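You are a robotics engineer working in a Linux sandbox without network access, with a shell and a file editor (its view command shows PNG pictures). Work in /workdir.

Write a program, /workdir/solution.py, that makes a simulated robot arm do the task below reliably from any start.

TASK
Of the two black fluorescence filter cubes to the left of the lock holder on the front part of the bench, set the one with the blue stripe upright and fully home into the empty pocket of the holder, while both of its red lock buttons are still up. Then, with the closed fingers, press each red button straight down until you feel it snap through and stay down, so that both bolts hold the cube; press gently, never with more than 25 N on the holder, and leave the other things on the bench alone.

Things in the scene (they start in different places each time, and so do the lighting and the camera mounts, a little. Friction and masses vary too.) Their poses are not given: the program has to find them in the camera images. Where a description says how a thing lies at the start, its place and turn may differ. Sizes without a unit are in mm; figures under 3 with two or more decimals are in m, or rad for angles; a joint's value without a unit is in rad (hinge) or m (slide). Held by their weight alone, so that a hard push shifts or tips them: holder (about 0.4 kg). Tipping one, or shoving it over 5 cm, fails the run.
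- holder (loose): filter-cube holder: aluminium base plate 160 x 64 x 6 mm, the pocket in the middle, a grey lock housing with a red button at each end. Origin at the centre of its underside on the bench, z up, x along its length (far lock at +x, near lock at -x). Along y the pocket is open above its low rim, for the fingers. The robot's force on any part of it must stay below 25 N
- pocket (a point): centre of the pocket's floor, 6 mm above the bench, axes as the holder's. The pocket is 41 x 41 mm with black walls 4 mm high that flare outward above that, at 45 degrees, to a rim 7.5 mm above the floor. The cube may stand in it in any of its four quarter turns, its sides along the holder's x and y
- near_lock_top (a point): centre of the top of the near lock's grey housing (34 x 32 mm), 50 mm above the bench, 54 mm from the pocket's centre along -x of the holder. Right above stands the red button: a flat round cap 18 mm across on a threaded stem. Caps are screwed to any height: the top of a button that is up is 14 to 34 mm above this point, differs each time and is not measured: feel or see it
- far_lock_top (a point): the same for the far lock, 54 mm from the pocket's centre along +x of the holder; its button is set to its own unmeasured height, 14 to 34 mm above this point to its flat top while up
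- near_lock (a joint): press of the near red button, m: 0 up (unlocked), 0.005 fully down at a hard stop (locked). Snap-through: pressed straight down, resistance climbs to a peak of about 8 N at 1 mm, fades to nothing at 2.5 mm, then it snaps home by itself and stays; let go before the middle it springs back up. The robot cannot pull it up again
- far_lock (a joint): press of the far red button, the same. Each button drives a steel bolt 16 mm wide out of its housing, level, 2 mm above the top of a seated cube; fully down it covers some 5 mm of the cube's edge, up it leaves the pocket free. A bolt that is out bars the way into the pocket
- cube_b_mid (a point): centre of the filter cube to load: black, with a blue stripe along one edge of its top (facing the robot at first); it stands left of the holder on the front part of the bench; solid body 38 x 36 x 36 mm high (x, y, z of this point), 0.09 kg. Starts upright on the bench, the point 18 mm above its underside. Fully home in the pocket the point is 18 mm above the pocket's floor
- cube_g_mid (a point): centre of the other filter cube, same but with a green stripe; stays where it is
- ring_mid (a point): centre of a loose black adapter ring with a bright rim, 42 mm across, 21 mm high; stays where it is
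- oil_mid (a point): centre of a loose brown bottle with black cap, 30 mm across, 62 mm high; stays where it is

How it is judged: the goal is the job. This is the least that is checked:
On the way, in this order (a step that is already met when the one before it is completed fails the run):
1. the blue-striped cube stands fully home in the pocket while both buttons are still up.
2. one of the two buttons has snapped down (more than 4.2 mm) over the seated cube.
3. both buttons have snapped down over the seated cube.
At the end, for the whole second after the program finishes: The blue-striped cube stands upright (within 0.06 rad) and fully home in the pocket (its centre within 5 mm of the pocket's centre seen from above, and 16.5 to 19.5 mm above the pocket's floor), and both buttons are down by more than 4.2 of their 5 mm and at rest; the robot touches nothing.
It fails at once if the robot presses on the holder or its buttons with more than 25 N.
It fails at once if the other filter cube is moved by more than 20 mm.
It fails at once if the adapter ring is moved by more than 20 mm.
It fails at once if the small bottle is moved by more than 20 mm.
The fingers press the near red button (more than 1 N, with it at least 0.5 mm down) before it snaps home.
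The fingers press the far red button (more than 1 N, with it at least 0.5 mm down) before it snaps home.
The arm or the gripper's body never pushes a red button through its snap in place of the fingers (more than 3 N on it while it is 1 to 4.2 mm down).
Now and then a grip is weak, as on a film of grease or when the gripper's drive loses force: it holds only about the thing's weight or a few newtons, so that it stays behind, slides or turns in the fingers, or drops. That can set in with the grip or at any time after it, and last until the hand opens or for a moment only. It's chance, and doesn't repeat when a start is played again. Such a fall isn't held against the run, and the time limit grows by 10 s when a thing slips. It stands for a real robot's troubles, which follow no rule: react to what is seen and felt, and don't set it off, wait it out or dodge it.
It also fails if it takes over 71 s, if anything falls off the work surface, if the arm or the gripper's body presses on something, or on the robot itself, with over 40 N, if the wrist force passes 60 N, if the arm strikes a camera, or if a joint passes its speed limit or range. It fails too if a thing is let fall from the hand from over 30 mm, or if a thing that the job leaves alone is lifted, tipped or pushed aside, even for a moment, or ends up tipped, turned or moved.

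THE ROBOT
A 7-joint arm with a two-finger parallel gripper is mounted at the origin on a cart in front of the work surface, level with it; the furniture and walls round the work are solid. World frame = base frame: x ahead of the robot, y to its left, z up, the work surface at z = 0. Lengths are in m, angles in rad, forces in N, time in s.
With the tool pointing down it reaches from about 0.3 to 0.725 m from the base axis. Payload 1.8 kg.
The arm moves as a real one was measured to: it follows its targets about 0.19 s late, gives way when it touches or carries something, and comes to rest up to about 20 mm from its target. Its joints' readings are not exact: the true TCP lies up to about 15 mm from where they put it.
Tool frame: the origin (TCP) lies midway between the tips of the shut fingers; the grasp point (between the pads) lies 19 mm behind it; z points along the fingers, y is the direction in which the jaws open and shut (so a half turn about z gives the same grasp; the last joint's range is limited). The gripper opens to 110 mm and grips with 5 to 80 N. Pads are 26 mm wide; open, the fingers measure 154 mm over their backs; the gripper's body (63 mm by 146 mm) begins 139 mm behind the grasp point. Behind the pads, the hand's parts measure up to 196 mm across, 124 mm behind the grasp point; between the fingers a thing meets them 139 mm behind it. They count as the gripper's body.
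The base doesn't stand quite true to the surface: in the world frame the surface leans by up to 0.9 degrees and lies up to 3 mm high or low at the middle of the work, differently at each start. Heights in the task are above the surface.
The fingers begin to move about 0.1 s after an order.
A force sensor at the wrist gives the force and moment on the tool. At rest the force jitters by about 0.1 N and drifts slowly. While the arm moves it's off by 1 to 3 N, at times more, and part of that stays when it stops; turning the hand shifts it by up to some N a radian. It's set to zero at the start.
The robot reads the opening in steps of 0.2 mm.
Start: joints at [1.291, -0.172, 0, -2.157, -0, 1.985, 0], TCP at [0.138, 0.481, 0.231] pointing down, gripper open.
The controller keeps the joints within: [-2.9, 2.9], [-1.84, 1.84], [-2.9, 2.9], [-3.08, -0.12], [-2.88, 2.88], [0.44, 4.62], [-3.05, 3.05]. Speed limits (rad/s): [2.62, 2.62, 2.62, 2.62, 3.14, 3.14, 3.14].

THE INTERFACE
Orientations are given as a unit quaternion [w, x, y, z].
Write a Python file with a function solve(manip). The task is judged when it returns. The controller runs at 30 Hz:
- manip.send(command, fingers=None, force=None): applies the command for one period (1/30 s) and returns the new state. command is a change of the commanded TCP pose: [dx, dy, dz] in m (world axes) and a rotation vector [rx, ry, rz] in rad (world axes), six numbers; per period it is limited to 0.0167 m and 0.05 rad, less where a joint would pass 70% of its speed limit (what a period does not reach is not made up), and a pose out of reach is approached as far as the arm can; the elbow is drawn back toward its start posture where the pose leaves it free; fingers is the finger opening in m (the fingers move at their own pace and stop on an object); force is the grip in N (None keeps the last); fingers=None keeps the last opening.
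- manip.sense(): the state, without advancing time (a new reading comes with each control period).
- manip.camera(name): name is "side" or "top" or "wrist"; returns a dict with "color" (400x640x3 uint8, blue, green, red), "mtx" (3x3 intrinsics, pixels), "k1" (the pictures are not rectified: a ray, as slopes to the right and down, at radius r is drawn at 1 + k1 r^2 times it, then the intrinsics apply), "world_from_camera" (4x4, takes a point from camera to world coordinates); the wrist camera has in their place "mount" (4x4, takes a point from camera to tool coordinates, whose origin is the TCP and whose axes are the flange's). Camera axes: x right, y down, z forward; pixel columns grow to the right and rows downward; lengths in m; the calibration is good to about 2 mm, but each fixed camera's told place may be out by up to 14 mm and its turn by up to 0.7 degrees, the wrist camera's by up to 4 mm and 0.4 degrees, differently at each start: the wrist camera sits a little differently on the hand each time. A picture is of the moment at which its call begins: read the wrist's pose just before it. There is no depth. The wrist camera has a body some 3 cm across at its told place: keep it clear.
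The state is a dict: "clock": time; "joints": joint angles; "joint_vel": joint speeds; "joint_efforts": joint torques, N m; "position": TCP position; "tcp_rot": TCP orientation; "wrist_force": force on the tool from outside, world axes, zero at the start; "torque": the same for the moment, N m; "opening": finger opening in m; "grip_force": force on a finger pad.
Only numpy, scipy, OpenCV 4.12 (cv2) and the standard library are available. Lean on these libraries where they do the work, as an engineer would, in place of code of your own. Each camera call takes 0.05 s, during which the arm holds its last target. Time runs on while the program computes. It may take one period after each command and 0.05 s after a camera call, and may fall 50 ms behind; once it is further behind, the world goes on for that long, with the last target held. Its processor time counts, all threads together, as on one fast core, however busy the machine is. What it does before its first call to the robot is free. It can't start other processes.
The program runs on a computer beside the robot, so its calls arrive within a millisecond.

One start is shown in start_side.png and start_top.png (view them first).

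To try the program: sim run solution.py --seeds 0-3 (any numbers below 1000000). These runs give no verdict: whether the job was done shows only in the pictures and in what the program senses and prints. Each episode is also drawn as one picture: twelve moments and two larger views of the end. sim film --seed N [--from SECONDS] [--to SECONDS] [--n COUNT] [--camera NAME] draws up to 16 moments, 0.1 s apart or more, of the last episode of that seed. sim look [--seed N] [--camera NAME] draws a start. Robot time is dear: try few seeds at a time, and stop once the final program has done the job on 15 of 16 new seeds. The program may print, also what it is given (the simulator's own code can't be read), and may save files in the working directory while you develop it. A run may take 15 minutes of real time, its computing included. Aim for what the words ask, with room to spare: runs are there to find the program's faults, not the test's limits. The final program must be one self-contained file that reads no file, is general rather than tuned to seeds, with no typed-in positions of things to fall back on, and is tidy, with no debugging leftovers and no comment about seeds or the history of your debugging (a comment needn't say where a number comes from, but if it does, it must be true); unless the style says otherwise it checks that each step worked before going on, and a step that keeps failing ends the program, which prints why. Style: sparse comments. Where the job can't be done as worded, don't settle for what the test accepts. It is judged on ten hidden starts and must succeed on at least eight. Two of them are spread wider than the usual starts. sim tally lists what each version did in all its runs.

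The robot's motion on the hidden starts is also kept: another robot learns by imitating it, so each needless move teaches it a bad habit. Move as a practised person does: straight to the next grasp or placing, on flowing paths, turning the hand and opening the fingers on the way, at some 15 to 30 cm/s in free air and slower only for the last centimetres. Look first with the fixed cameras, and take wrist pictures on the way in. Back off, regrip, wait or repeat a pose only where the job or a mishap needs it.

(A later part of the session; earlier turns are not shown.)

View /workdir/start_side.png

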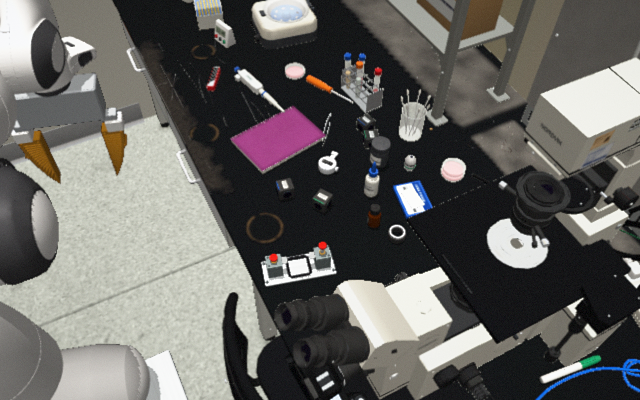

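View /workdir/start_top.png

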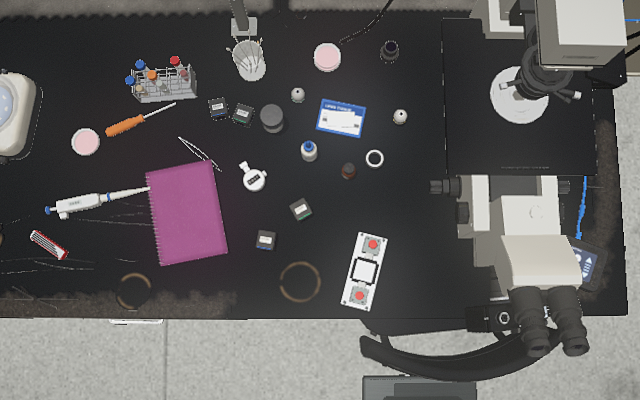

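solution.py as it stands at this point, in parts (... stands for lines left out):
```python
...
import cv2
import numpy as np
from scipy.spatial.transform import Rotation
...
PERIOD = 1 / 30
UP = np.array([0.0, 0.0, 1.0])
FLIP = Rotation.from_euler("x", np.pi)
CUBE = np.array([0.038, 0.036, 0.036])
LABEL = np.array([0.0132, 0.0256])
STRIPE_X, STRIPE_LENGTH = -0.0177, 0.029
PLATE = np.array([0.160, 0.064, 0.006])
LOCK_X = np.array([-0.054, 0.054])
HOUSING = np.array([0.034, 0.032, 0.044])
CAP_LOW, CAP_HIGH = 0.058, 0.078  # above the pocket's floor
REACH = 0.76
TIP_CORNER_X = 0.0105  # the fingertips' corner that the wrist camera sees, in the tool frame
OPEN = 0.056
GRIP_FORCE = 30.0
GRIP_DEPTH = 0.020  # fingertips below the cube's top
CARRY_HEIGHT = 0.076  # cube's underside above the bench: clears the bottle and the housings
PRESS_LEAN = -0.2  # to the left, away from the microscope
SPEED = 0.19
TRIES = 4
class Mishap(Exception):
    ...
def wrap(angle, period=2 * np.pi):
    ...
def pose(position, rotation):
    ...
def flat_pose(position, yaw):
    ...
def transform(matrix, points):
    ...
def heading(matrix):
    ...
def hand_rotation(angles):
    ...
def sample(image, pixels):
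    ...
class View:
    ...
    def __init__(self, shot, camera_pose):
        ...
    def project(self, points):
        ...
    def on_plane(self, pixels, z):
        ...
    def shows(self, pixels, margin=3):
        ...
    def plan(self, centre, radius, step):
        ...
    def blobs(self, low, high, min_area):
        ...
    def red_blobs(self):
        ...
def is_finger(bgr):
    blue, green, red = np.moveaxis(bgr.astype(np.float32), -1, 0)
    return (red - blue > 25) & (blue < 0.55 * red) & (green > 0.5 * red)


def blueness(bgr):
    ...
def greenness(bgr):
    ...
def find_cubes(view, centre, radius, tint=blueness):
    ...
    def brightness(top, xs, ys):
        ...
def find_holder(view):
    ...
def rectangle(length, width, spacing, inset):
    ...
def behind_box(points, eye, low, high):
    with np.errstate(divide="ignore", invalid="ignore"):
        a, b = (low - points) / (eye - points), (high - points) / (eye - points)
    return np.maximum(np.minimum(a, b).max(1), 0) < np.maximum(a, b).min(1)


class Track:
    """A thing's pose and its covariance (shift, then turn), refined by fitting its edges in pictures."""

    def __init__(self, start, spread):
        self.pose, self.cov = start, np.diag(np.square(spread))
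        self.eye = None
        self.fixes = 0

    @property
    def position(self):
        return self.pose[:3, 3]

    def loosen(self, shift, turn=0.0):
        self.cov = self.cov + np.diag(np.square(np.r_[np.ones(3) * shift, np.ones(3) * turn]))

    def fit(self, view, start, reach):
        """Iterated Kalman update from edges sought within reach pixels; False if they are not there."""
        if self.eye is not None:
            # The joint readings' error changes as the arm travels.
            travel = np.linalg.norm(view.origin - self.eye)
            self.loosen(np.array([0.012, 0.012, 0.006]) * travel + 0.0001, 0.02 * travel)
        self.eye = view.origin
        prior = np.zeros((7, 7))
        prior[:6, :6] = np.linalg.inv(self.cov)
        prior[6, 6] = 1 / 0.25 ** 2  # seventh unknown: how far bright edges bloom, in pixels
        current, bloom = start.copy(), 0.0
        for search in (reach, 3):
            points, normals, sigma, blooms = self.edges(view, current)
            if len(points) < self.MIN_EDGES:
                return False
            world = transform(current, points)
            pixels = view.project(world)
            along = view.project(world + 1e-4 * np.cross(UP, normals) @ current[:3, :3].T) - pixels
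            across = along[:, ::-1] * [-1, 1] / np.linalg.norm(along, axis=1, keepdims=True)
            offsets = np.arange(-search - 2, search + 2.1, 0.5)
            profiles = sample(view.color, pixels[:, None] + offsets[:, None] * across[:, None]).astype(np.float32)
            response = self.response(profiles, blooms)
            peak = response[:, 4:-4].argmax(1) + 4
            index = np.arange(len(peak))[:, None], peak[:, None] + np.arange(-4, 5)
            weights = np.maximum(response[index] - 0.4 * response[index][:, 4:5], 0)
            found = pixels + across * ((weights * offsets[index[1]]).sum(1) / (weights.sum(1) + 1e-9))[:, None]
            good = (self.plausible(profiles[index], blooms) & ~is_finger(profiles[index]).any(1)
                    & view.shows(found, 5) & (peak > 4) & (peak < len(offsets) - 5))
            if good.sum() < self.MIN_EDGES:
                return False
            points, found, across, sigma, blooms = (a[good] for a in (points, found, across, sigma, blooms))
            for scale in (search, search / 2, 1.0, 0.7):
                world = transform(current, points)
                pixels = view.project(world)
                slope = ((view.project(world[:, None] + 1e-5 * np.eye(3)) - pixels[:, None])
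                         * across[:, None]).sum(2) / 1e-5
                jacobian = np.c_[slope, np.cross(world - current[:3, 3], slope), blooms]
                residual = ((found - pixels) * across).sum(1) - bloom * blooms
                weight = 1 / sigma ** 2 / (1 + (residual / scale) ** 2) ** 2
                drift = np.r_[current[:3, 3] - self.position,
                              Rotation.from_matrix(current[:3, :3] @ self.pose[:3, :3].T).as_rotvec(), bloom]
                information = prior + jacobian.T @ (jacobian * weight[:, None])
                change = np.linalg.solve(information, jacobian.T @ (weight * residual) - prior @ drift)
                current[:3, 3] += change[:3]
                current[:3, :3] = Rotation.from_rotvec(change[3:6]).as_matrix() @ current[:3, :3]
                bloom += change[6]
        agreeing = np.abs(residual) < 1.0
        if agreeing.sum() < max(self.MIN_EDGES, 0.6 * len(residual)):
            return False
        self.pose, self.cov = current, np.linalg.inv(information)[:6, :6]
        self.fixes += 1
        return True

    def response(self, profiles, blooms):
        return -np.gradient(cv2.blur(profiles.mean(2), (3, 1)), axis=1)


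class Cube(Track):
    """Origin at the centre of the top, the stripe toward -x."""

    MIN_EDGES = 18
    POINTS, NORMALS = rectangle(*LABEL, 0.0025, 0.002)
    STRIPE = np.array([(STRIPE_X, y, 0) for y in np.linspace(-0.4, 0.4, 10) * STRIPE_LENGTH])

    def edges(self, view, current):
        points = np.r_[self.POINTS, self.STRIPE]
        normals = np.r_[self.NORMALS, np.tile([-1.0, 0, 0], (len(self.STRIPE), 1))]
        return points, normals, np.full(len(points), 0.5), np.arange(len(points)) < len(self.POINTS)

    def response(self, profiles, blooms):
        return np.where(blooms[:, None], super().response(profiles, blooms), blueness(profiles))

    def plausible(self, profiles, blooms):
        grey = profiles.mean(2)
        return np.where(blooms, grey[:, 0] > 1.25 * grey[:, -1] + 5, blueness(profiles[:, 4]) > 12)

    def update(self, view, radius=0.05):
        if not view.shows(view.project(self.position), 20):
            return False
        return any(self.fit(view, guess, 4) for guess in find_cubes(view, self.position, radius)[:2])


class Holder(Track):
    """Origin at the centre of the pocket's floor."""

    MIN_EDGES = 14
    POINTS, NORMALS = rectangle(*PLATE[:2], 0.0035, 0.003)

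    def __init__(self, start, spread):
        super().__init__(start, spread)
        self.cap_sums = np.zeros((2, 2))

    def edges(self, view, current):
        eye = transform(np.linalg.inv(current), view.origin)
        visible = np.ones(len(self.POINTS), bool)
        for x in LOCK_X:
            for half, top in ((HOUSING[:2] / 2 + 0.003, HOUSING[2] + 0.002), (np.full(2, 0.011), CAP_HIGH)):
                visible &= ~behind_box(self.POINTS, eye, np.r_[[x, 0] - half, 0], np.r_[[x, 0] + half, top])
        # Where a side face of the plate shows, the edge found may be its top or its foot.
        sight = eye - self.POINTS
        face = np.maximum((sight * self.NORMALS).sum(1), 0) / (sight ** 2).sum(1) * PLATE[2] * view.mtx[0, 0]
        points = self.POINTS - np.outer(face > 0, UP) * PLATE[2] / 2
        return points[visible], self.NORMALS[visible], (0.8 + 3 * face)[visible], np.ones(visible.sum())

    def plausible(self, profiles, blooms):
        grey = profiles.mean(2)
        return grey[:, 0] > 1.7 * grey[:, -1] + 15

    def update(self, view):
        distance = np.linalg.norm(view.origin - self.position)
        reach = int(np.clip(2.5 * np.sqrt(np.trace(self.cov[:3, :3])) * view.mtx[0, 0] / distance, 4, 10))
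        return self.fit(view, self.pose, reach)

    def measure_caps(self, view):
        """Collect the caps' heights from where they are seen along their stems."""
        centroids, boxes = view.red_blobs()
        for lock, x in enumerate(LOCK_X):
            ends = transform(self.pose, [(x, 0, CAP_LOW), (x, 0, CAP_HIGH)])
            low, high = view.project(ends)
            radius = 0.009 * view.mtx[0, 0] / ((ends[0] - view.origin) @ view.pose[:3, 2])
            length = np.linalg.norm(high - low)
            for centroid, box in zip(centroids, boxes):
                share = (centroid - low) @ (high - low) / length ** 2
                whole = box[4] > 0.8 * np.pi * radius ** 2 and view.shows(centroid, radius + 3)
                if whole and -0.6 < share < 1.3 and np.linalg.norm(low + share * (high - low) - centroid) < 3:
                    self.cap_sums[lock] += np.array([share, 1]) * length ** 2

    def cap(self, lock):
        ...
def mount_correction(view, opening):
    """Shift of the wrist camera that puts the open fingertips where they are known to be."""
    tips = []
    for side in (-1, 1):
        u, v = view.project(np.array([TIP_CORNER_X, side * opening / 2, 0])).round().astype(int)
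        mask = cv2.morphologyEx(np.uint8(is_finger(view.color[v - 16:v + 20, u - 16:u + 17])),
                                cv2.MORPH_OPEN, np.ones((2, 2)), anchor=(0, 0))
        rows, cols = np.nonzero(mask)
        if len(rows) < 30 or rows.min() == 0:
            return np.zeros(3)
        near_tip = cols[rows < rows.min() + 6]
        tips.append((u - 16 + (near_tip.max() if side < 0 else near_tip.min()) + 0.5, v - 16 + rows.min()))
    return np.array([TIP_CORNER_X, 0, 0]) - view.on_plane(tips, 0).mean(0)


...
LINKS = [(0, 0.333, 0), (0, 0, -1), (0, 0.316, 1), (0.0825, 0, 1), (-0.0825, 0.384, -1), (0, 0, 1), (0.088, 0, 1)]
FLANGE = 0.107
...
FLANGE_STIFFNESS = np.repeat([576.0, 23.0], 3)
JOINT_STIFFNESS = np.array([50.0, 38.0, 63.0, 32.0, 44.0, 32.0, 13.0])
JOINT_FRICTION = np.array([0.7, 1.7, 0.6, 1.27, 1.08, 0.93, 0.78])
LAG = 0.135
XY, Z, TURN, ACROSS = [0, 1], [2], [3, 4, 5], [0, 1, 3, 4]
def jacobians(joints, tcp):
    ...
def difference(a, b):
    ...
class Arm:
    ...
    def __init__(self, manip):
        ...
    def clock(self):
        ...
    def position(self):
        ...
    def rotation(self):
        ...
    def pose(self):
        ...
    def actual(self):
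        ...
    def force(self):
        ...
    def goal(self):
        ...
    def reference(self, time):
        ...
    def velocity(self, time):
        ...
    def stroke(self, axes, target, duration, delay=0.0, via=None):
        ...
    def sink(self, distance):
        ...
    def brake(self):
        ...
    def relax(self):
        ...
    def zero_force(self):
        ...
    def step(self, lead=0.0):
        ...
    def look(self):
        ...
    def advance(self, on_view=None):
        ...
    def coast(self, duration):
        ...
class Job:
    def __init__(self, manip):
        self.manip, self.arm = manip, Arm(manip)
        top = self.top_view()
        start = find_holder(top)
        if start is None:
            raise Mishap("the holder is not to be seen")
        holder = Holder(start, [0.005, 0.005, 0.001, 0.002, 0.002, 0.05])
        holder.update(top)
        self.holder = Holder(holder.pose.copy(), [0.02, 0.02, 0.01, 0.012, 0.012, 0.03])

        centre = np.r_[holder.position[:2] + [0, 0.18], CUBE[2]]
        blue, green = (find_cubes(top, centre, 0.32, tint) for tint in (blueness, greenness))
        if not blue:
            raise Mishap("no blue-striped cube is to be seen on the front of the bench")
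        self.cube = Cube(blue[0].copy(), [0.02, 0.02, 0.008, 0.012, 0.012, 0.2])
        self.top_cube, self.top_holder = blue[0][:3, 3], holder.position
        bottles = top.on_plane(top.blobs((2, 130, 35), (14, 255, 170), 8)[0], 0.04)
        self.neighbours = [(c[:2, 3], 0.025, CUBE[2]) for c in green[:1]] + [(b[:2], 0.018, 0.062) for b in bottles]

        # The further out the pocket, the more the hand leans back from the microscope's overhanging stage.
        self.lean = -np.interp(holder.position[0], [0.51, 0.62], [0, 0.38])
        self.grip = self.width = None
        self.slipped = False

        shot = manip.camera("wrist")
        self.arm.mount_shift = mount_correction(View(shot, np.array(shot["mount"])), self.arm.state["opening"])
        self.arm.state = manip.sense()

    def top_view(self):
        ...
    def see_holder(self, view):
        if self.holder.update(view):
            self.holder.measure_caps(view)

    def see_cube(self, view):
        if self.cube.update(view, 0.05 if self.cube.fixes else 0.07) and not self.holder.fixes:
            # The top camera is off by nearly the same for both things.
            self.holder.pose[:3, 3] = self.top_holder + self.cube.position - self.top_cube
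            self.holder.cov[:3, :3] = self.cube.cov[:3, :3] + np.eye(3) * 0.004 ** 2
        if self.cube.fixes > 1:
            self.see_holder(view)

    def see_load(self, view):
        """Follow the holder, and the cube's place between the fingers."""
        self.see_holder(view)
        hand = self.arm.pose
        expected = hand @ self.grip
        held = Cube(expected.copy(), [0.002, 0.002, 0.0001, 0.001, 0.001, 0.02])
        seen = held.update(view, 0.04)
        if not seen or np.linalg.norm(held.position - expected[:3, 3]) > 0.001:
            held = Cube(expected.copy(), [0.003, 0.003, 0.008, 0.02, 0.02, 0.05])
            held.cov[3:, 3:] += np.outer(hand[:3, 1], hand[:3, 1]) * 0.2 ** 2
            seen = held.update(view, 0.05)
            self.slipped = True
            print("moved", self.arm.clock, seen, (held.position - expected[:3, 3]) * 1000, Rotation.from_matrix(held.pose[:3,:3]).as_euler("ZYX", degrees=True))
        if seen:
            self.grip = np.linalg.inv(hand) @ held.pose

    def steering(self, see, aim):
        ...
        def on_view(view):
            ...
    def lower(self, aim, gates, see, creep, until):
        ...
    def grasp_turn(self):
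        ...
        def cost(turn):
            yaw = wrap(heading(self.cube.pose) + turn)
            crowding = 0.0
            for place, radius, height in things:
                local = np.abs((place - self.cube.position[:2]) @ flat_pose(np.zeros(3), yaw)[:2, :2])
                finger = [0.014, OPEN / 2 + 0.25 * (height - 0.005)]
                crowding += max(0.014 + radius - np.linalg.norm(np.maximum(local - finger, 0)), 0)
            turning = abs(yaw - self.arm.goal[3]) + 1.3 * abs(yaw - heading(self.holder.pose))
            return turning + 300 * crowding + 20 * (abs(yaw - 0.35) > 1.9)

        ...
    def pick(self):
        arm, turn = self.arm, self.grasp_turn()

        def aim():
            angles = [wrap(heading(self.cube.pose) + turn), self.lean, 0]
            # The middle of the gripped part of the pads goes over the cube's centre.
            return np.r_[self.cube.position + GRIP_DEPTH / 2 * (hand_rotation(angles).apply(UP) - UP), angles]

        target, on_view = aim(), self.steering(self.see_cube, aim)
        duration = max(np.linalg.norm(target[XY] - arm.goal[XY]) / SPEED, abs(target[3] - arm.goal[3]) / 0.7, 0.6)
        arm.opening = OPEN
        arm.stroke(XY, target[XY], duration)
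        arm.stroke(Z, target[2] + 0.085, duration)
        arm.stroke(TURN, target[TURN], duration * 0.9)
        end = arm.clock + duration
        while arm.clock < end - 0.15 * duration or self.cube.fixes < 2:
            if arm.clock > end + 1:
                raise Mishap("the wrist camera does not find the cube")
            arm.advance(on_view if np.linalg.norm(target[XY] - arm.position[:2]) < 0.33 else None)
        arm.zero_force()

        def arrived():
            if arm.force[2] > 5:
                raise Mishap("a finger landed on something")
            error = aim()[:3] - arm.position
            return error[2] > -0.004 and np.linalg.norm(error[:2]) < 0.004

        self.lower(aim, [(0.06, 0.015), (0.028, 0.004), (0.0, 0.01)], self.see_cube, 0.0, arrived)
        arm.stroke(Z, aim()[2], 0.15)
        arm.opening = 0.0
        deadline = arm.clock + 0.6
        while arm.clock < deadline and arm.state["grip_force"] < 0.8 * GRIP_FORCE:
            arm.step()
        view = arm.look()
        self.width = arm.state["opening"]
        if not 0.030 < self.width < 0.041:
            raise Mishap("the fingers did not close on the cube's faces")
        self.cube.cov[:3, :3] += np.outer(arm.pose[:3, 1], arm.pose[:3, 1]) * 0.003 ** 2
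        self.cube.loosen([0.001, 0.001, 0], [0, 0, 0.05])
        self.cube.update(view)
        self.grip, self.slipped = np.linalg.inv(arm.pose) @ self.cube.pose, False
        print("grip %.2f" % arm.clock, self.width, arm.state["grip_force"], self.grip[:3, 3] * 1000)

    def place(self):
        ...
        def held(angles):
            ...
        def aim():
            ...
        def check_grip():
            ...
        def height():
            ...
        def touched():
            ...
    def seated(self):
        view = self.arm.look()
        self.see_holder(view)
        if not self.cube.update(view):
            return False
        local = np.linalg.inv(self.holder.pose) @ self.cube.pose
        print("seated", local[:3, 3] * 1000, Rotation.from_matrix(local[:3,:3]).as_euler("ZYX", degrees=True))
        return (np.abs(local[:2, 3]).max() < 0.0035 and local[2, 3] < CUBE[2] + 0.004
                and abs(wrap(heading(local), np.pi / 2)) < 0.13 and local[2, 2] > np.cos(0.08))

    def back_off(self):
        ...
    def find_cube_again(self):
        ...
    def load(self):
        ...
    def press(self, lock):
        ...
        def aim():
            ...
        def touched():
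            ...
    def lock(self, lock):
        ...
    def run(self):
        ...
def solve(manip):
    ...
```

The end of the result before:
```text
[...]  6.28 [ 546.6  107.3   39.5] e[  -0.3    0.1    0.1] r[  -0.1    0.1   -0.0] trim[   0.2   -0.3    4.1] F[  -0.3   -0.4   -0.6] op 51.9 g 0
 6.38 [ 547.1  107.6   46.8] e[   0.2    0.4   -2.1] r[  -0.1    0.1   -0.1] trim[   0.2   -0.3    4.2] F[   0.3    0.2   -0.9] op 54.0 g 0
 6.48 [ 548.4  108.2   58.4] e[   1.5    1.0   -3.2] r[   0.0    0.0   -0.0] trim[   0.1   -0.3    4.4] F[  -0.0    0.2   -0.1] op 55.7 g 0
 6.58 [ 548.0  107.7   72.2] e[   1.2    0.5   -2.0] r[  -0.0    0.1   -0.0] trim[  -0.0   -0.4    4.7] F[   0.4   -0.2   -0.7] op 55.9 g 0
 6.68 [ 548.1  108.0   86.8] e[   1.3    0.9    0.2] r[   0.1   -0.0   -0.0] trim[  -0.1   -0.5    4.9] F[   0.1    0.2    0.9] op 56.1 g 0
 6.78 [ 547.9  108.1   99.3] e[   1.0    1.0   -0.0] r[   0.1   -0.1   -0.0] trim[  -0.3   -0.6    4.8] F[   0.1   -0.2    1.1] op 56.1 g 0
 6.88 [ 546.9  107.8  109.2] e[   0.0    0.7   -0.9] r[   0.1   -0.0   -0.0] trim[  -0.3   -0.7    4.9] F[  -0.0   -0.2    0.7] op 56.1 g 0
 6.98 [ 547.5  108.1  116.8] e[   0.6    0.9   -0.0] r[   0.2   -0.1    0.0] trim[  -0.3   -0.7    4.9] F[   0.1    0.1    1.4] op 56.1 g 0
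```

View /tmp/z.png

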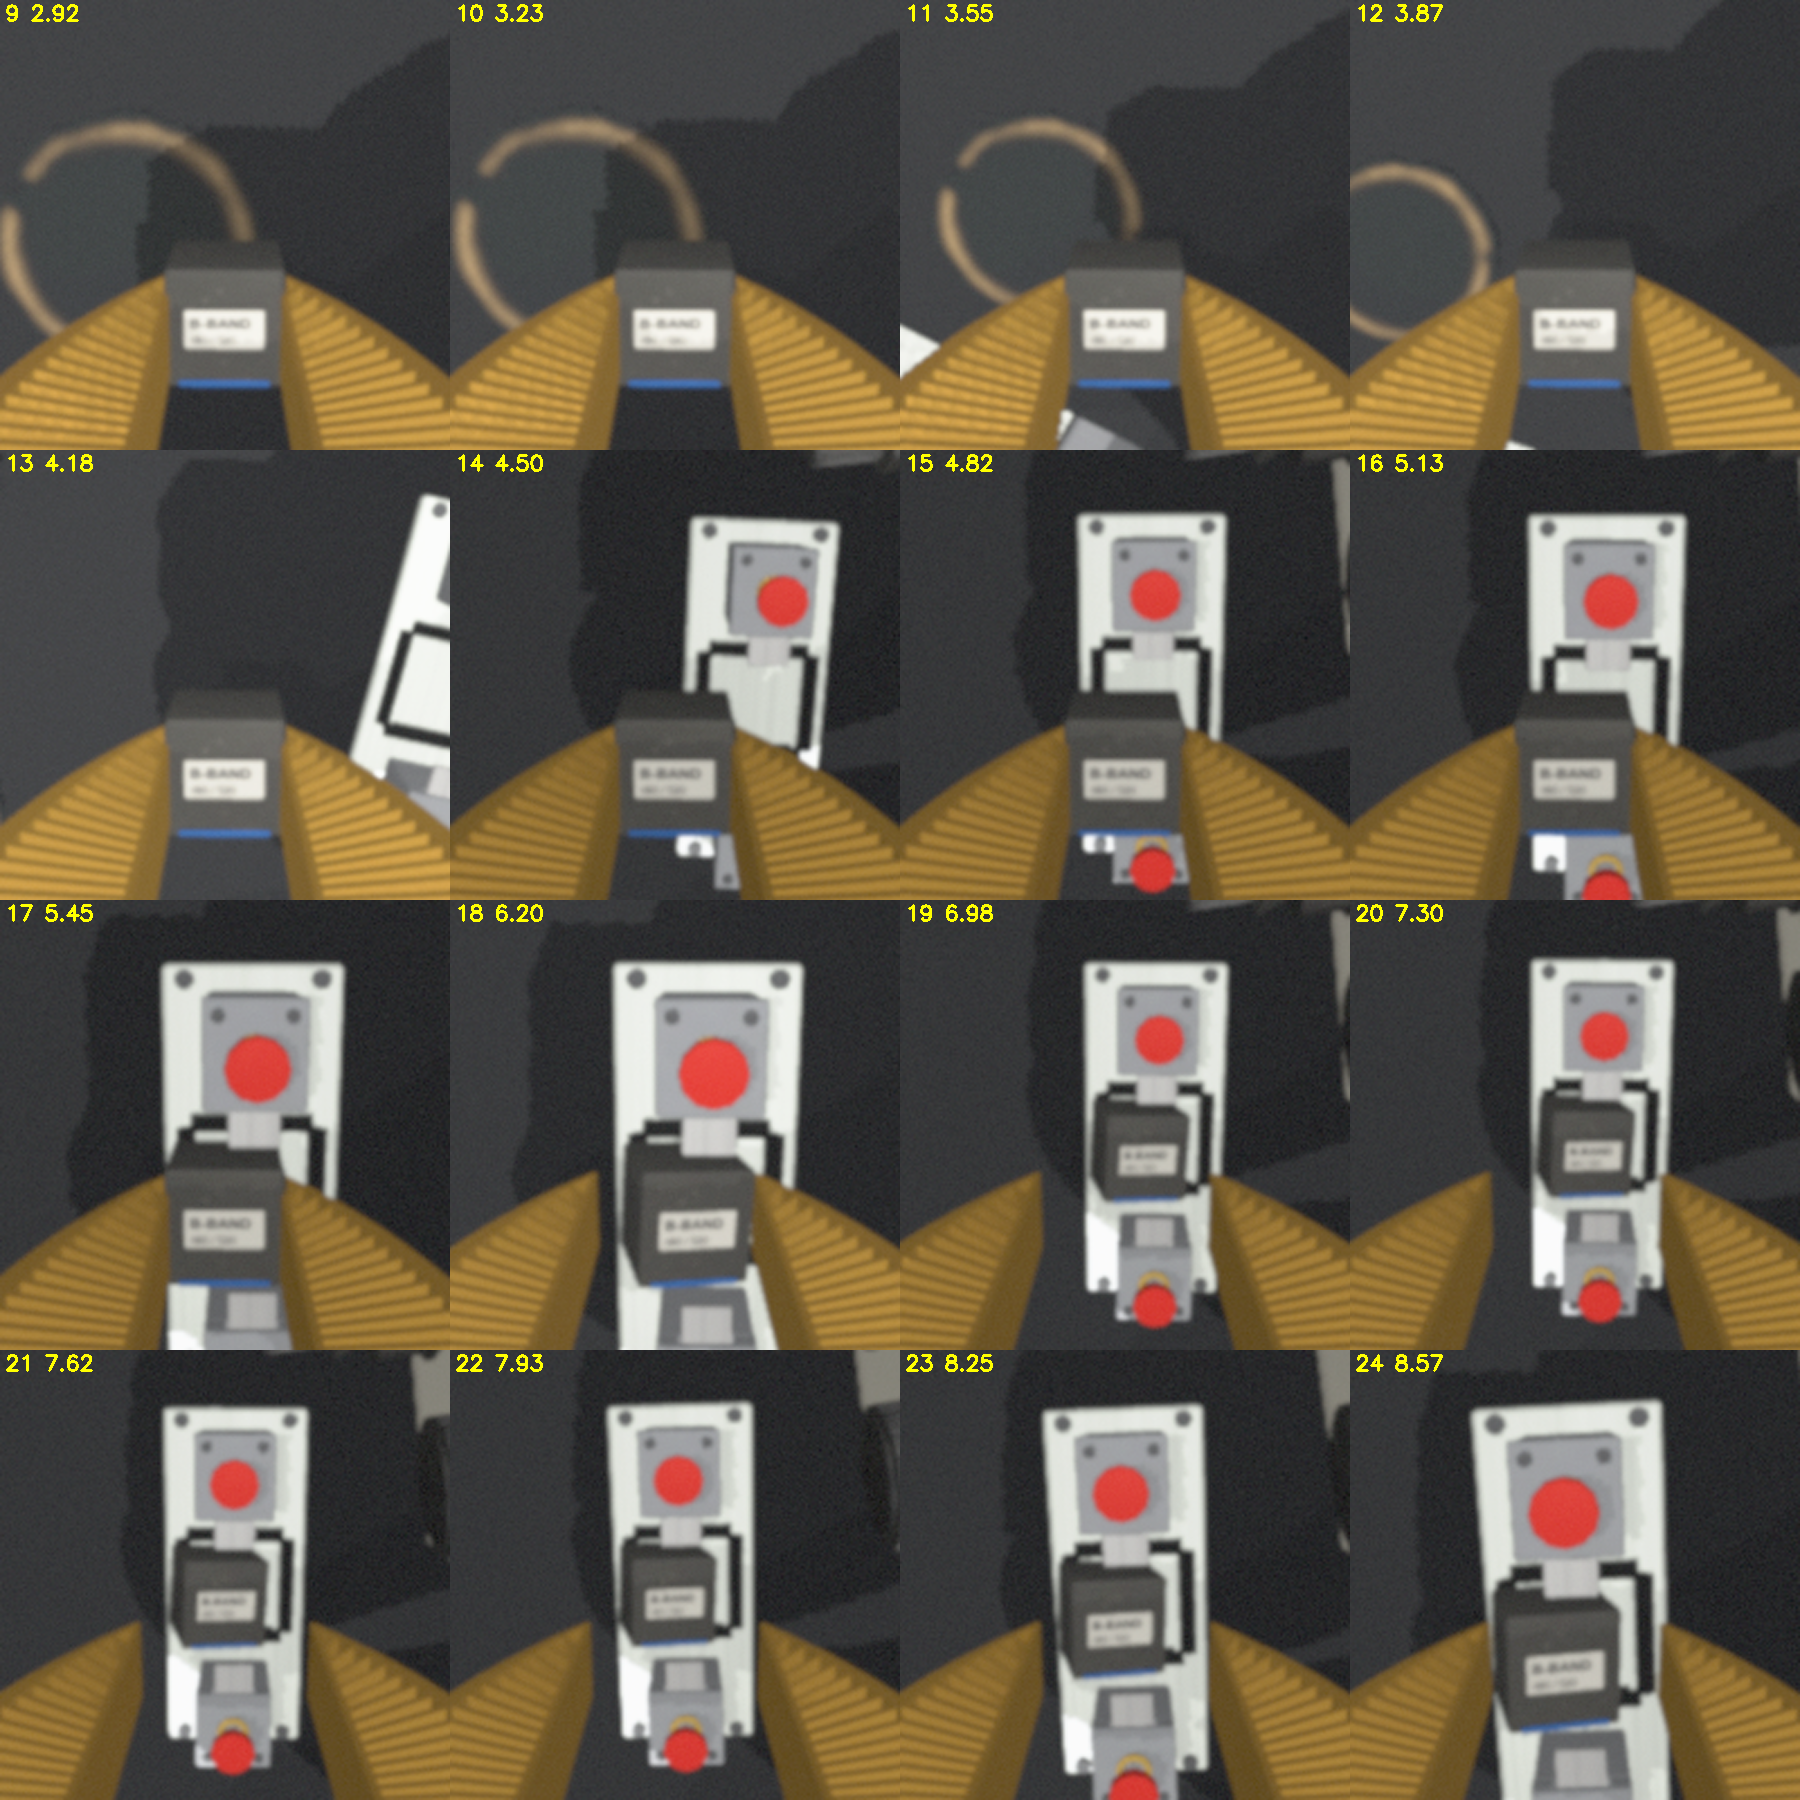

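```bash
cd /workdir; for s in 5 9 38 62 0 1 2 3 4 6 7 8; do p=$(sim look --seed $s --camera wrist | awk '{print $2}'); mv $p d/w_$s.png; done; python3 -c "
import cv2,numpy as np,solution as S
o=[]
for s in (5,9,38,62,0,1,2,3,4,6,7,8):
    a=cv2.imread(f'd/w_{s}.png');r=[]
    for u in(240,390):
        c=a[200:250,u-25:u+25];m=S.is_finger(c);c=cv2.resize(c,None,fx=6,fy=6,interpolation=cv2.INTER_NEAREST)
        cv2.drawContours(c,cv2.findContours(cv2.resize(np.uint8(m),None,fx=6,fy=6,interpolation=cv2.INTER_NEAREST),0,1)[0],-1,(255,0,0),1);r.append(c)
    o.append(cv2.hconcat(r))
cv2.imwrite('/tmp/z.png',cv2.vconcat([cv2.hconcat(o[i:i+3]) for i in range(0,12,3)]))"
```

View /tmp/z.png

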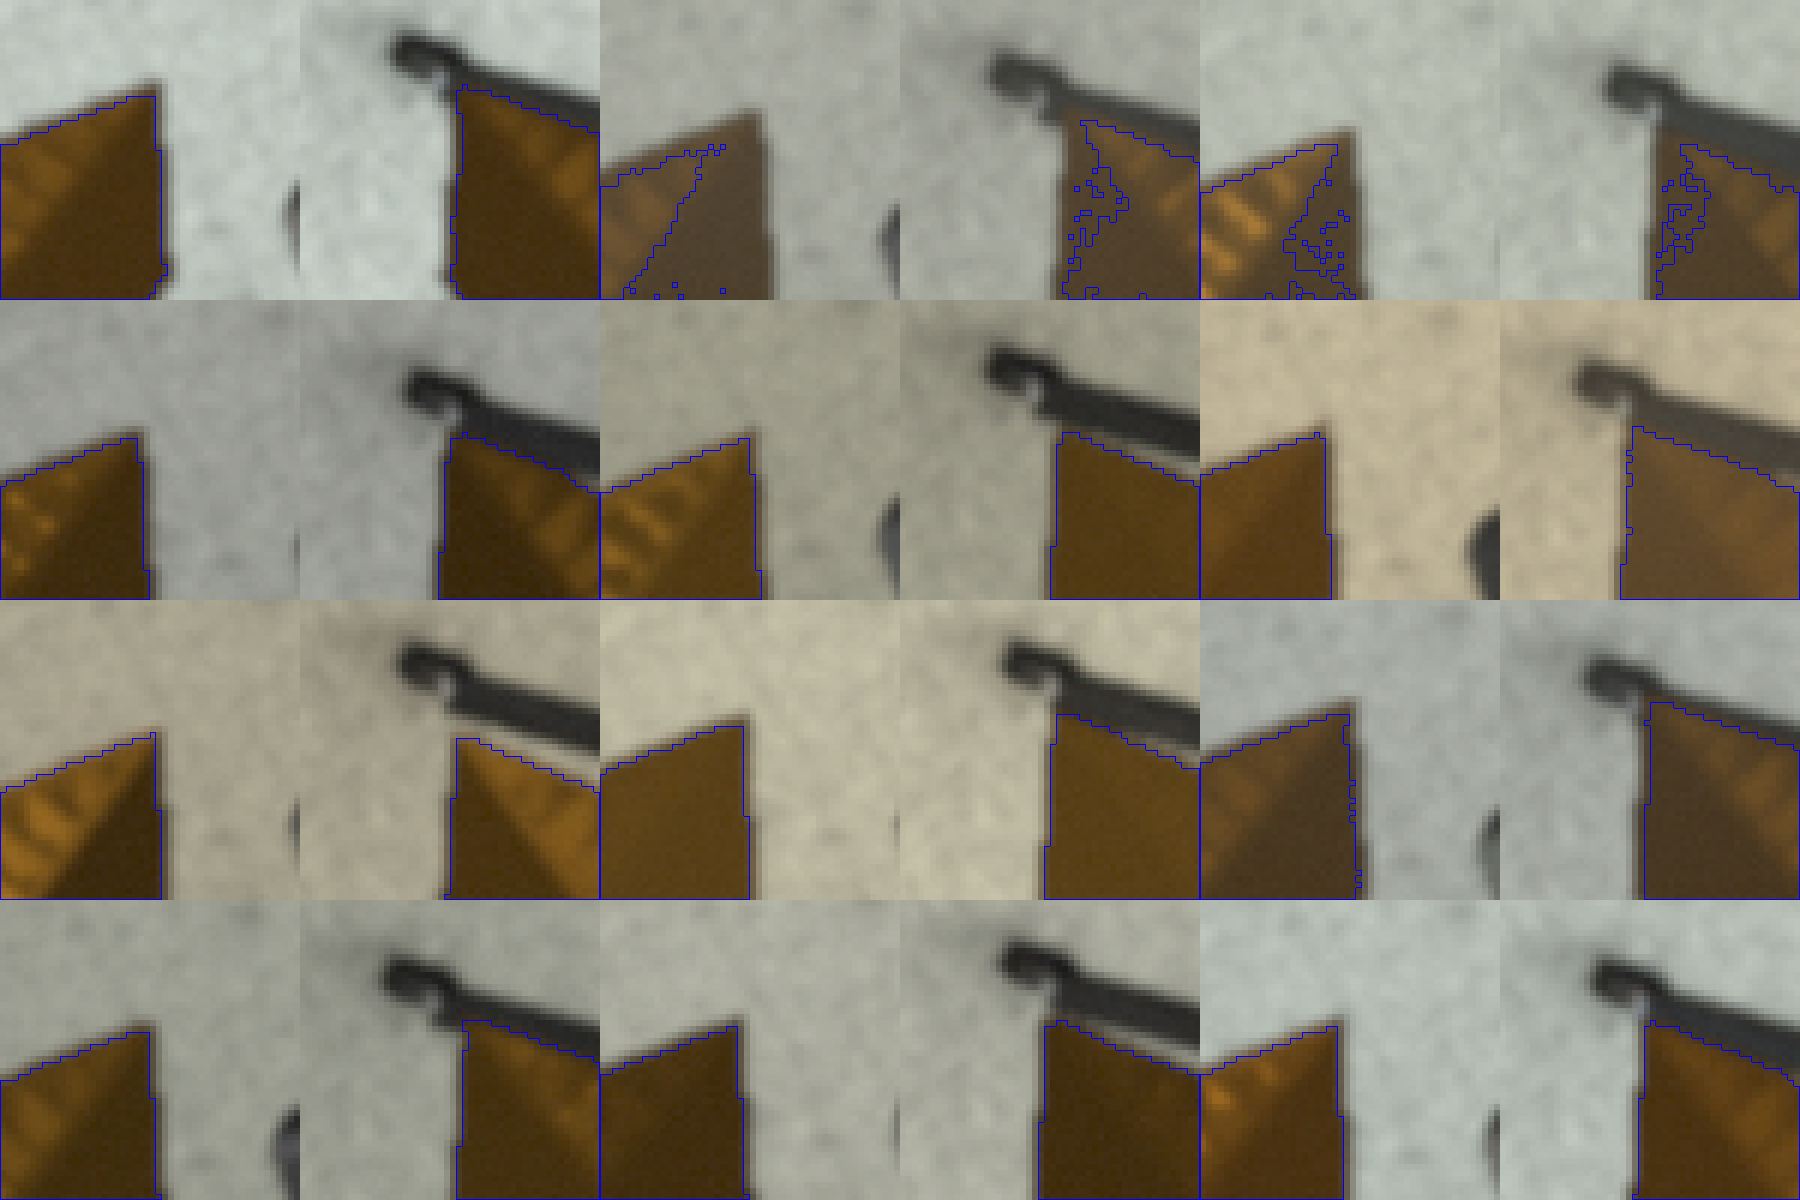

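```bash
cd /workdir; cat > ed.py <<'E'
s=open('/workdir/solution.py').read()
def rp(a,b):
    global s
    assert s.count(a)==1,(s.count(a),a)
    s=s.replace(a,b)
def between(a,b,new):
    global s
    i=s.index(a);j=s.index(b,i);s=s[:i]+new+s[j:]
def save(): open('/workdir/solution.py','w').write(s)
E
python3 - <<'E'
exec(open('ed.py').read())
rp("(red - blue > 25) & (blue < 0.55 * red)","(red - blue > 20) & (blue < 0.62 * red)")
between("        mask = cv2.morphologyEx(np.uint8(is_finger","        rows, cols = np.nonzero(mask)","""        window = cv2.GaussianBlur(view.color[v - 16:v + 20, u - 16:u + 17], (3, 3), 0)
        saturation = cv2.cvtColor(window, cv2.COLOR_BGR2HSV)[..., 1]
        _, labels, stats, _ = cv2.connectedComponentsWithStats(cv2.threshold(saturation, 0, 1, cv2.THRESH_OTSU)[1])
        mask = labels == 1 + stats[1:, 4].argmax()
""")
rp(".min()) + 0.5, v - 16 + rows.min()))",".min()), v - 16 + rows.min()))")
rp("if len(rows) < 30 or rows.min() == 0:","if rows.min() == 0:")
between("    def fit(self, view, start, reach):","        prior = np.zeros((7, 7))",'''    def locate(self, view, radius):
        """The pose shifted in its own plane to where the bright outline best matches the picture."""
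        points, normals, _, outline = self.edges(view, self.pose)
        half = np.ceil(np.abs(self.POINTS[:, :2]).max(0) * 1000).astype(int) + self.SURROUND + 1
        template = np.zeros(2 * half[::-1] + 1, np.float32)
        for depths in (np.arange(-3, 0), np.arange(2, self.SURROUND + 1)):
            cells = points[outline, None, :2] * 1000 + normals[outline, None, :2] * depths[:, None] + half
            np.add.at(template, tuple(np.rint(cells).astype(int).T[::-1]), -np.sign(depths)[:, None] / len(depths))
        margin = round(radius * 1000)
        grid = np.meshgrid(*(np.arange(-h - margin, h + margin + 1) / 1000 for h in half), 0.0)
        plan = sample(view.color, view.project(transform(self.pose, np.dstack(grid))))
        light = np.log(plan.mean(2, dtype=np.float32) + 20)
        score = cv2.matchTemplate(cv2.blur(np.where(is_finger(plan), np.percentile(light, 25), light), (3, 3)),
                                  template, cv2.TM_CCORR)
        shift = (np.array(cv2.minMaxLoc(score)[3]) - margin) / 1000
        return self.pose @ flat_pose(np.r_[shift, 0], 0)

    def follow(self, view, radius):
        return view.shows(view.project(self.position), 20) and self.fit(view, self.locate(view, radius))

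    def fit(self, view, start):
        """Iterated Kalman update from the edges found around a starting pose; False if they are not there."""
        if self.eye is not None:
            # The joint readings' error changes as the arm travels.
            travel = np.linalg.norm(view.origin - self.eye)
            self.loosen(np.array([0.012, 0.012, 0.006]) * travel + 0.0001, 0.02 * travel)
        self.eye = view.origin
        surprise = start[:3, 3] - self.position
        cov = self.cov.copy()
        if np.linalg.norm(surprise) > 0.003 and surprise @ np.linalg.solve(cov[:3, :3], surprise) > 16:
            cov[:3, :3] += np.eye(3) * (surprise @ surprise)
''')
rp("np.linalg.inv(self.cov)\n","np.linalg.inv(cov)\n")
rp("for search in (reach, 3):","for search in (4, 3):")
rp("""            good = (self.plausible(profiles[index], blooms) & ~is_finger(profiles[index]).any(1)
                    & view.shows(found, 5) & (peak > 4) & (peak < len(offsets) - 5))
""","""            in_sight = view.shows(found, 5) & ~is_finger(profiles[index]).any(1)
            good = in_sight & self.plausible(profiles[index], blooms) & (peak > 4) & (peak < len(offsets) - 5)
""")
rp("""        agreeing = np.abs(residual) < 1.0
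        if agreeing.sum() < max(self.MIN_EDGES, 0.6 * len(residual)):
""","""        agreeing = np.abs(residual) < 0.6 + sigma / 2
        if agreeing.sum() < max(self.MIN_EDGES, 0.55 * in_sight.sum()):
""")
rp("    MIN_EDGES = 18\n","    MIN_EDGES, SURROUND = 18, 5\n")
rp("    MIN_EDGES = 14\n","    MIN_EDGES, SURROUND = 14, 10\n")
between("    def update(self, view, radius=0.05):","class Holder",'''    def acquire(self, view):
        """A first fix, which goes by the stripe's colour."""
        return (view.shows(view.project(self.position), 20)
                and any(self.fit(view, guess) for guess in find_cubes(view, self.position, 0.07)[:2]))


''')
between("    def update(self, view):","    def measure_caps","")
rp("np.ones(visible.sum())","np.ones(visible.sum(), bool)")
rp("        holder.update(top)\n","        holder.follow(top, 0.005)\n")
rp("[0.02, 0.02, 0.01, 0.012, 0.012, 0.03]","[0.02, 0.02, 0.01, 0.012, 0.012, 0.02]")
rp("""        if self.holder.update(view):
""","""        sight = view.origin - self.holder.position
        if np.linalg.norm(sight[:2]) < 0.9 * sight[2] and self.holder.follow(view, 0.014):
""")
rp("""        if self.cube.update(view, 0.05 if self.cube.fixes else 0.07) and not self.holder.fixes:
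""","""        seen = self.cube.fixes and self.cube.follow(view, 0.01) or self.cube.acquire(view)
        if seen and not self.holder.fixes:
""")
rp("held.update(view, 0.04)","held.fit(view, expected)")
rp("held.update(view, 0.05)","held.follow(view, 0.015)")
rp("        self.cube.update(view)\n","        self.cube.follow(view, 0.008)\n")
rp("not self.cube.update(view):","not self.cube.follow(view, 0.01):")
rp("turning = abs(yaw - self.arm.goal[3]) + 1.3 * abs(yaw - heading(self.holder.pose))","turning = 0.3 * abs(yaw - self.arm.goal[3]) + abs(yaw - heading(self.holder.pose))")
save()
E
cat > replay.py <<'E'
import pickle,sys,numpy as np,time
import solution as S
from scipy.spatial.transform import Rotation as R
np.set_printoptions(precision=1,suppress=True,linewidth=220,formatter={'float':lambda x:'%6.1f'%x})
def load(n):
    log,pics,fits=pickle.load(open('d/r%s.pkl'%n,'rb'))
    class M:
        def sense(s):return pics[0][1]
        def camera(s,n):return pics[0 if n=='top' else 1][2]
    j=S.Job(M());V=[]
    for n,st,c in pics[2:]:
        if n=='wrist':
            m=c['mount'].copy();m[:3,3]+=j.arm.mount_shift;V.append((st,S.View(c,S.pose(st['position'],R.from_quat(st['tcp_rot'],scalar_first=True))@m)))
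    return j,V,log
e=lambda T:np.r_[T.position*1e3,R.from_matrix(T.pose[:3,:3]).as_euler('ZYX',degrees=True)]
if __name__=='__main__':
    j,V,log=load(sys.argv[1]);print(j.arm.mount_shift*1e3);held=False
    for st,v in V:
        t=time.time();held|=st['opening']<.045;f=j.holder.fixes
        (j.see_holder if held else j.see_cube)(v)
        print('%.2f'%st['clock'],j.cube.fixes,e(j.cube),j.holder.fixes-f,e(j.holder),np.sqrt(np.diag(j.holder.cov))[:3]*1e3,'%.0f'%((time.time()-t)*1e3))
E
python3 replay.py 62 | head -40
```

```text
[   0.5    1.7    0.0]
0.53 1 [ 463.1  310.9   47.2   29.0   -0.1   -0.2] 0 [ 545.3   99.2   17.2   -8.5    0.0   -0.0] [   5.1    4.8    6.0] 22
0.85 2 [ 462.7  311.7   47.5   29.1   -0.1   -0.3] 0 [ 545.0  100.0   17.5   -8.5    0.0   -0.0] [   4.3    4.3    5.0] 17
1.17 3 [ 462.7  312.2   46.6   29.2   -0.1   -0.3] 0 [ 545.0  100.6   16.7   -8.5    0.0   -0.0] [   4.0    4.1    4.6] 17
1.48 4 [ 462.9  312.4   45.4   29.2   -0.2   -0.2] 0 [ 545.2  100.8   15.4   -8.5    0.0   -0.0] [   4.0    4.0    4.4] 17
1.80 5 [ 462.9  312.6   44.3   29.2   -0.2   -0.3] 1 [ 543.1   99.2   22.0   -9.5   -0.3   -0.0] [   0.3    1.2    1.4] 46
2.12 6 [ 462.6  312.6   43.4   29.1   -0.3   -0.4] 1 [ 543.1   99.0   21.8   -9.5   -0.4   -0.0] [   0.3    0.9    1.1] 44
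2.43 7 [ 461.6  313.1   42.7   29.1   -0.3   -0.4] 0 [ 543.1   99.0   21.8   -9.5   -0.4   -0.0] [   0.3    0.9    1.1] 14
2.92 7 [ 461.6  313.1   42.7   29.1   -0.3   -0.4] 0 [ 543.1   99.0   21.8   -9.5   -0.4   -0.0] [   0.3    0.9    1.1] 1
3.23 7 [ 461.6  313.1   42.7   29.1   -0.3   -0.4] 0 [ 543.1   99.0   21.8   -9.5   -0.4   -0.0] [   0.3    0.9    1.1] 1
3.55 7 [ 461.6  313.1   42.7   29.1   -0.3   -0.4] 1 [ 543.2   98.8   21.5   -9.6   -0.4   -0.0] [   0.3    0.8    0.9] 32
3.87 7 [ 461.6  313.1   42.7   29.1   -0.3   -0.4] 1 [ 544.2   97.6   21.1   -9.7   -0.6   -0.0] [   0.3    0.7    0.8] 32
4.18 7 [ 461.6  313.1   42.7   29.1   -0.3   -0.4] 1 [ 545.3   97.4   21.1   -9.6   -0.7   -0.0] [   0.3    0.6    1.1] 30
4.50 7 [ 461.6  313.1   42.7   29.1   -0.3   -0.4] 1 [ 546.1   95.9   19.7   -9.6   -1.0   -0.0] [   0.2    0.2    1.0] 31
4.82 7 [ 461.6  313.1   42.7   29.1   -0.3   -0.4] 1 [ 546.2   95.1   18.8   -9.5   -1.2    0.0] [   0.2    0.1    0.9] 31
5.13 7 [ 461.6  313.1   42.7   29.1   -0.3   -0.4] 1 [ 546.0   95.4   18.3   -9.5   -1.3   -0.0] [   0.2    0.1    0.8] 32
5.45 7 [ 461.6  313.1   42.7   29.1   -0.3   -0.4] 1 [ 545.7   96.5   17.7   -9.5   -1.4   -0.0] [   0.2    0.1    0.7] 32
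6.20 7 [ 461.6  313.1   42.7   29.1   -0.3   -0.4] 1 [ 545.5   96.7   17.3   -9.5   -1.4   -0.0] [   0.2    0.1    0.6] 32
6.98 7 [ 461.6  313.1   42.7   29.1   -0.3   -0.4] 1 [ 546.3   94.7   17.3   -9.6   -1.4   -0.1] [   0.2    0.1    0.8] 32
7.30 7 [ 461.6  313.1   42.7   29.1   -0.3   -0.4] 1 [ 546.4   94.6   17.2   -9.6   -1.4   -0.1] [   0.2    0.1    0.7] 31
7.62 7 [ 461.6  313.1   42.7   29.1   -0.3   -0.4] 1 [ 546.4   94.6   17.1   -9.6   -1.4   -0.1] [   0.2    0.1    0.7] 30
7.93 7 [ 461.6  313.1   42.7   29.1   -0.3   -0.4] 1 [ 546.4   94.5   17.0   -9.6   -1.4   -0.1] [   0.2    0.1    0.6] 32
8.25 7 [ 461.6  313.1   42.7   29.1   -0.3   -0.4] 1 [ 546.1   95.4   17.0   -9.6   -1.4   -0.2] [   0.2    0.1    0.6] 32
8.57 7 [ 461.6  313.1   42.7   29.1   -0.3   -0.4] 1 [ 545.6   96.6   16.9   -9.5   -1.4   -0.2] [   0.2    0.1    0.6] 28
8.88 7 [ 461.6  313.1   42.7   29.1   -0.3   -0.4] 1 [ 545.6   97.3   16.7   -9.5   -1.3   -0.2] [   0.1    0.1    0.6] 29
9.20 7 [ 461.6  313.1   42.7   29.1   -0.3   -0.4] 1 [ 545.8   97.5   16.7   -9.5   -1.3   -0.2] [   0.1    0.1    0.5] 27
9.52 7 [ 461.6  313.1   42.7   29.1   -0.3   -0.4] 1 [ 546.3   96.2   16.6   -9.6   -1.3   -0.2] [   0.2    0.1    0.6] 27
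9.83 7 [ 461.6  313.1   42.7   29.1   -0.3   -0.4] 1 [ 546.5   95.7   16.6   -9.6   -1.3   -0.2] [   0.2    0.1    0.6] 32
10.15 7 [ 461.6  313.1   42.7   29.1   -0.3   -0.4] 1 [ 546.6   95.7   16.6   -9.6   -1.3   -0.3] [   0.2    0.1    0.6] 31
10.47 7 [ 461.6  313.1   42.7   29.1   -0.3   -0.4] 1 [ 546.5   96.1   16.6   -9.6   -1.3   -0.3] [   0.2    0.1    0.6] 29
10.78 7 [ 461.6  313.1   42.7   29.1   -0.3   -0.4] 1 [ 546.0   97.2   16.7   -9.6   -1.3   -0.3] [   0.2    0.1    0.6] 34
11.63 7 [ 461.6  313.1   42.7   29.1   -0.3   -0.4] 1 [ 547.1   97.7   16.7   -9.5   -1.3   -0.4] [   0.2    0.1    0.5] 31
12.45 7 [ 461.6  313.1   42.7   29.1   -0.3   -0.4] 1 [ 548.5   95.5   16.6   -9.5   -1.3   -0.4] [   0.2    0.1    0.7] 32
12.77 7 [ 461.6  313.1   42.7   29.1   -0.3   -0.4] 1 [ 548.5   95.4   16.6   -9.5   -1.3   -0.4] [   0.2    0.1    0.7] 31
13.08 7 [ 461.6  313.1   42.7   29.1   -0.3   -0.4] 1 [ 548.6   95.3   16.6   -9.4   -1.3   -0.4] [   0.2    0.1    0.6] 32
13.40 7 [ 461.6  313.1   42.7   29.1   -0.3   -0.4] 1 [ 548.6   95.4   16.6   -9.4   -1.3   -0.4] [   0.1    0.1    0.6] 31
13.72 7 [ 461.6  313.1   42.7   29.1   -0.3   -0.4] 1 [ 548.2   96.3   16.6   -9.4   -1.2   -0.4] [   0.2    0.1    0.6] 33
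14.03 7 [ 461.6  313.1   42.7   29.1   -0.3   -0.4] 1 [ 547.6   97.5   16.5   -9.3   -1.2   -0.5] [   0.2    0.1    0.6] 33
14.35 7 [ 461.6  313.1   42.7   29.1   -0.3   -0.4] 1 [ 547.5   97.7   16.4   -9.3   -1.2   -0.5] [   0.1    0.1    0.5] 31
14.67 7 [ 461.6  313.1   42.7   29.1   -0.3   -0.4] 1 [ 547.6   97.5   16.4   -9.3   -1.2   -0.5] [   0.1    0.1    0.5] 32
```

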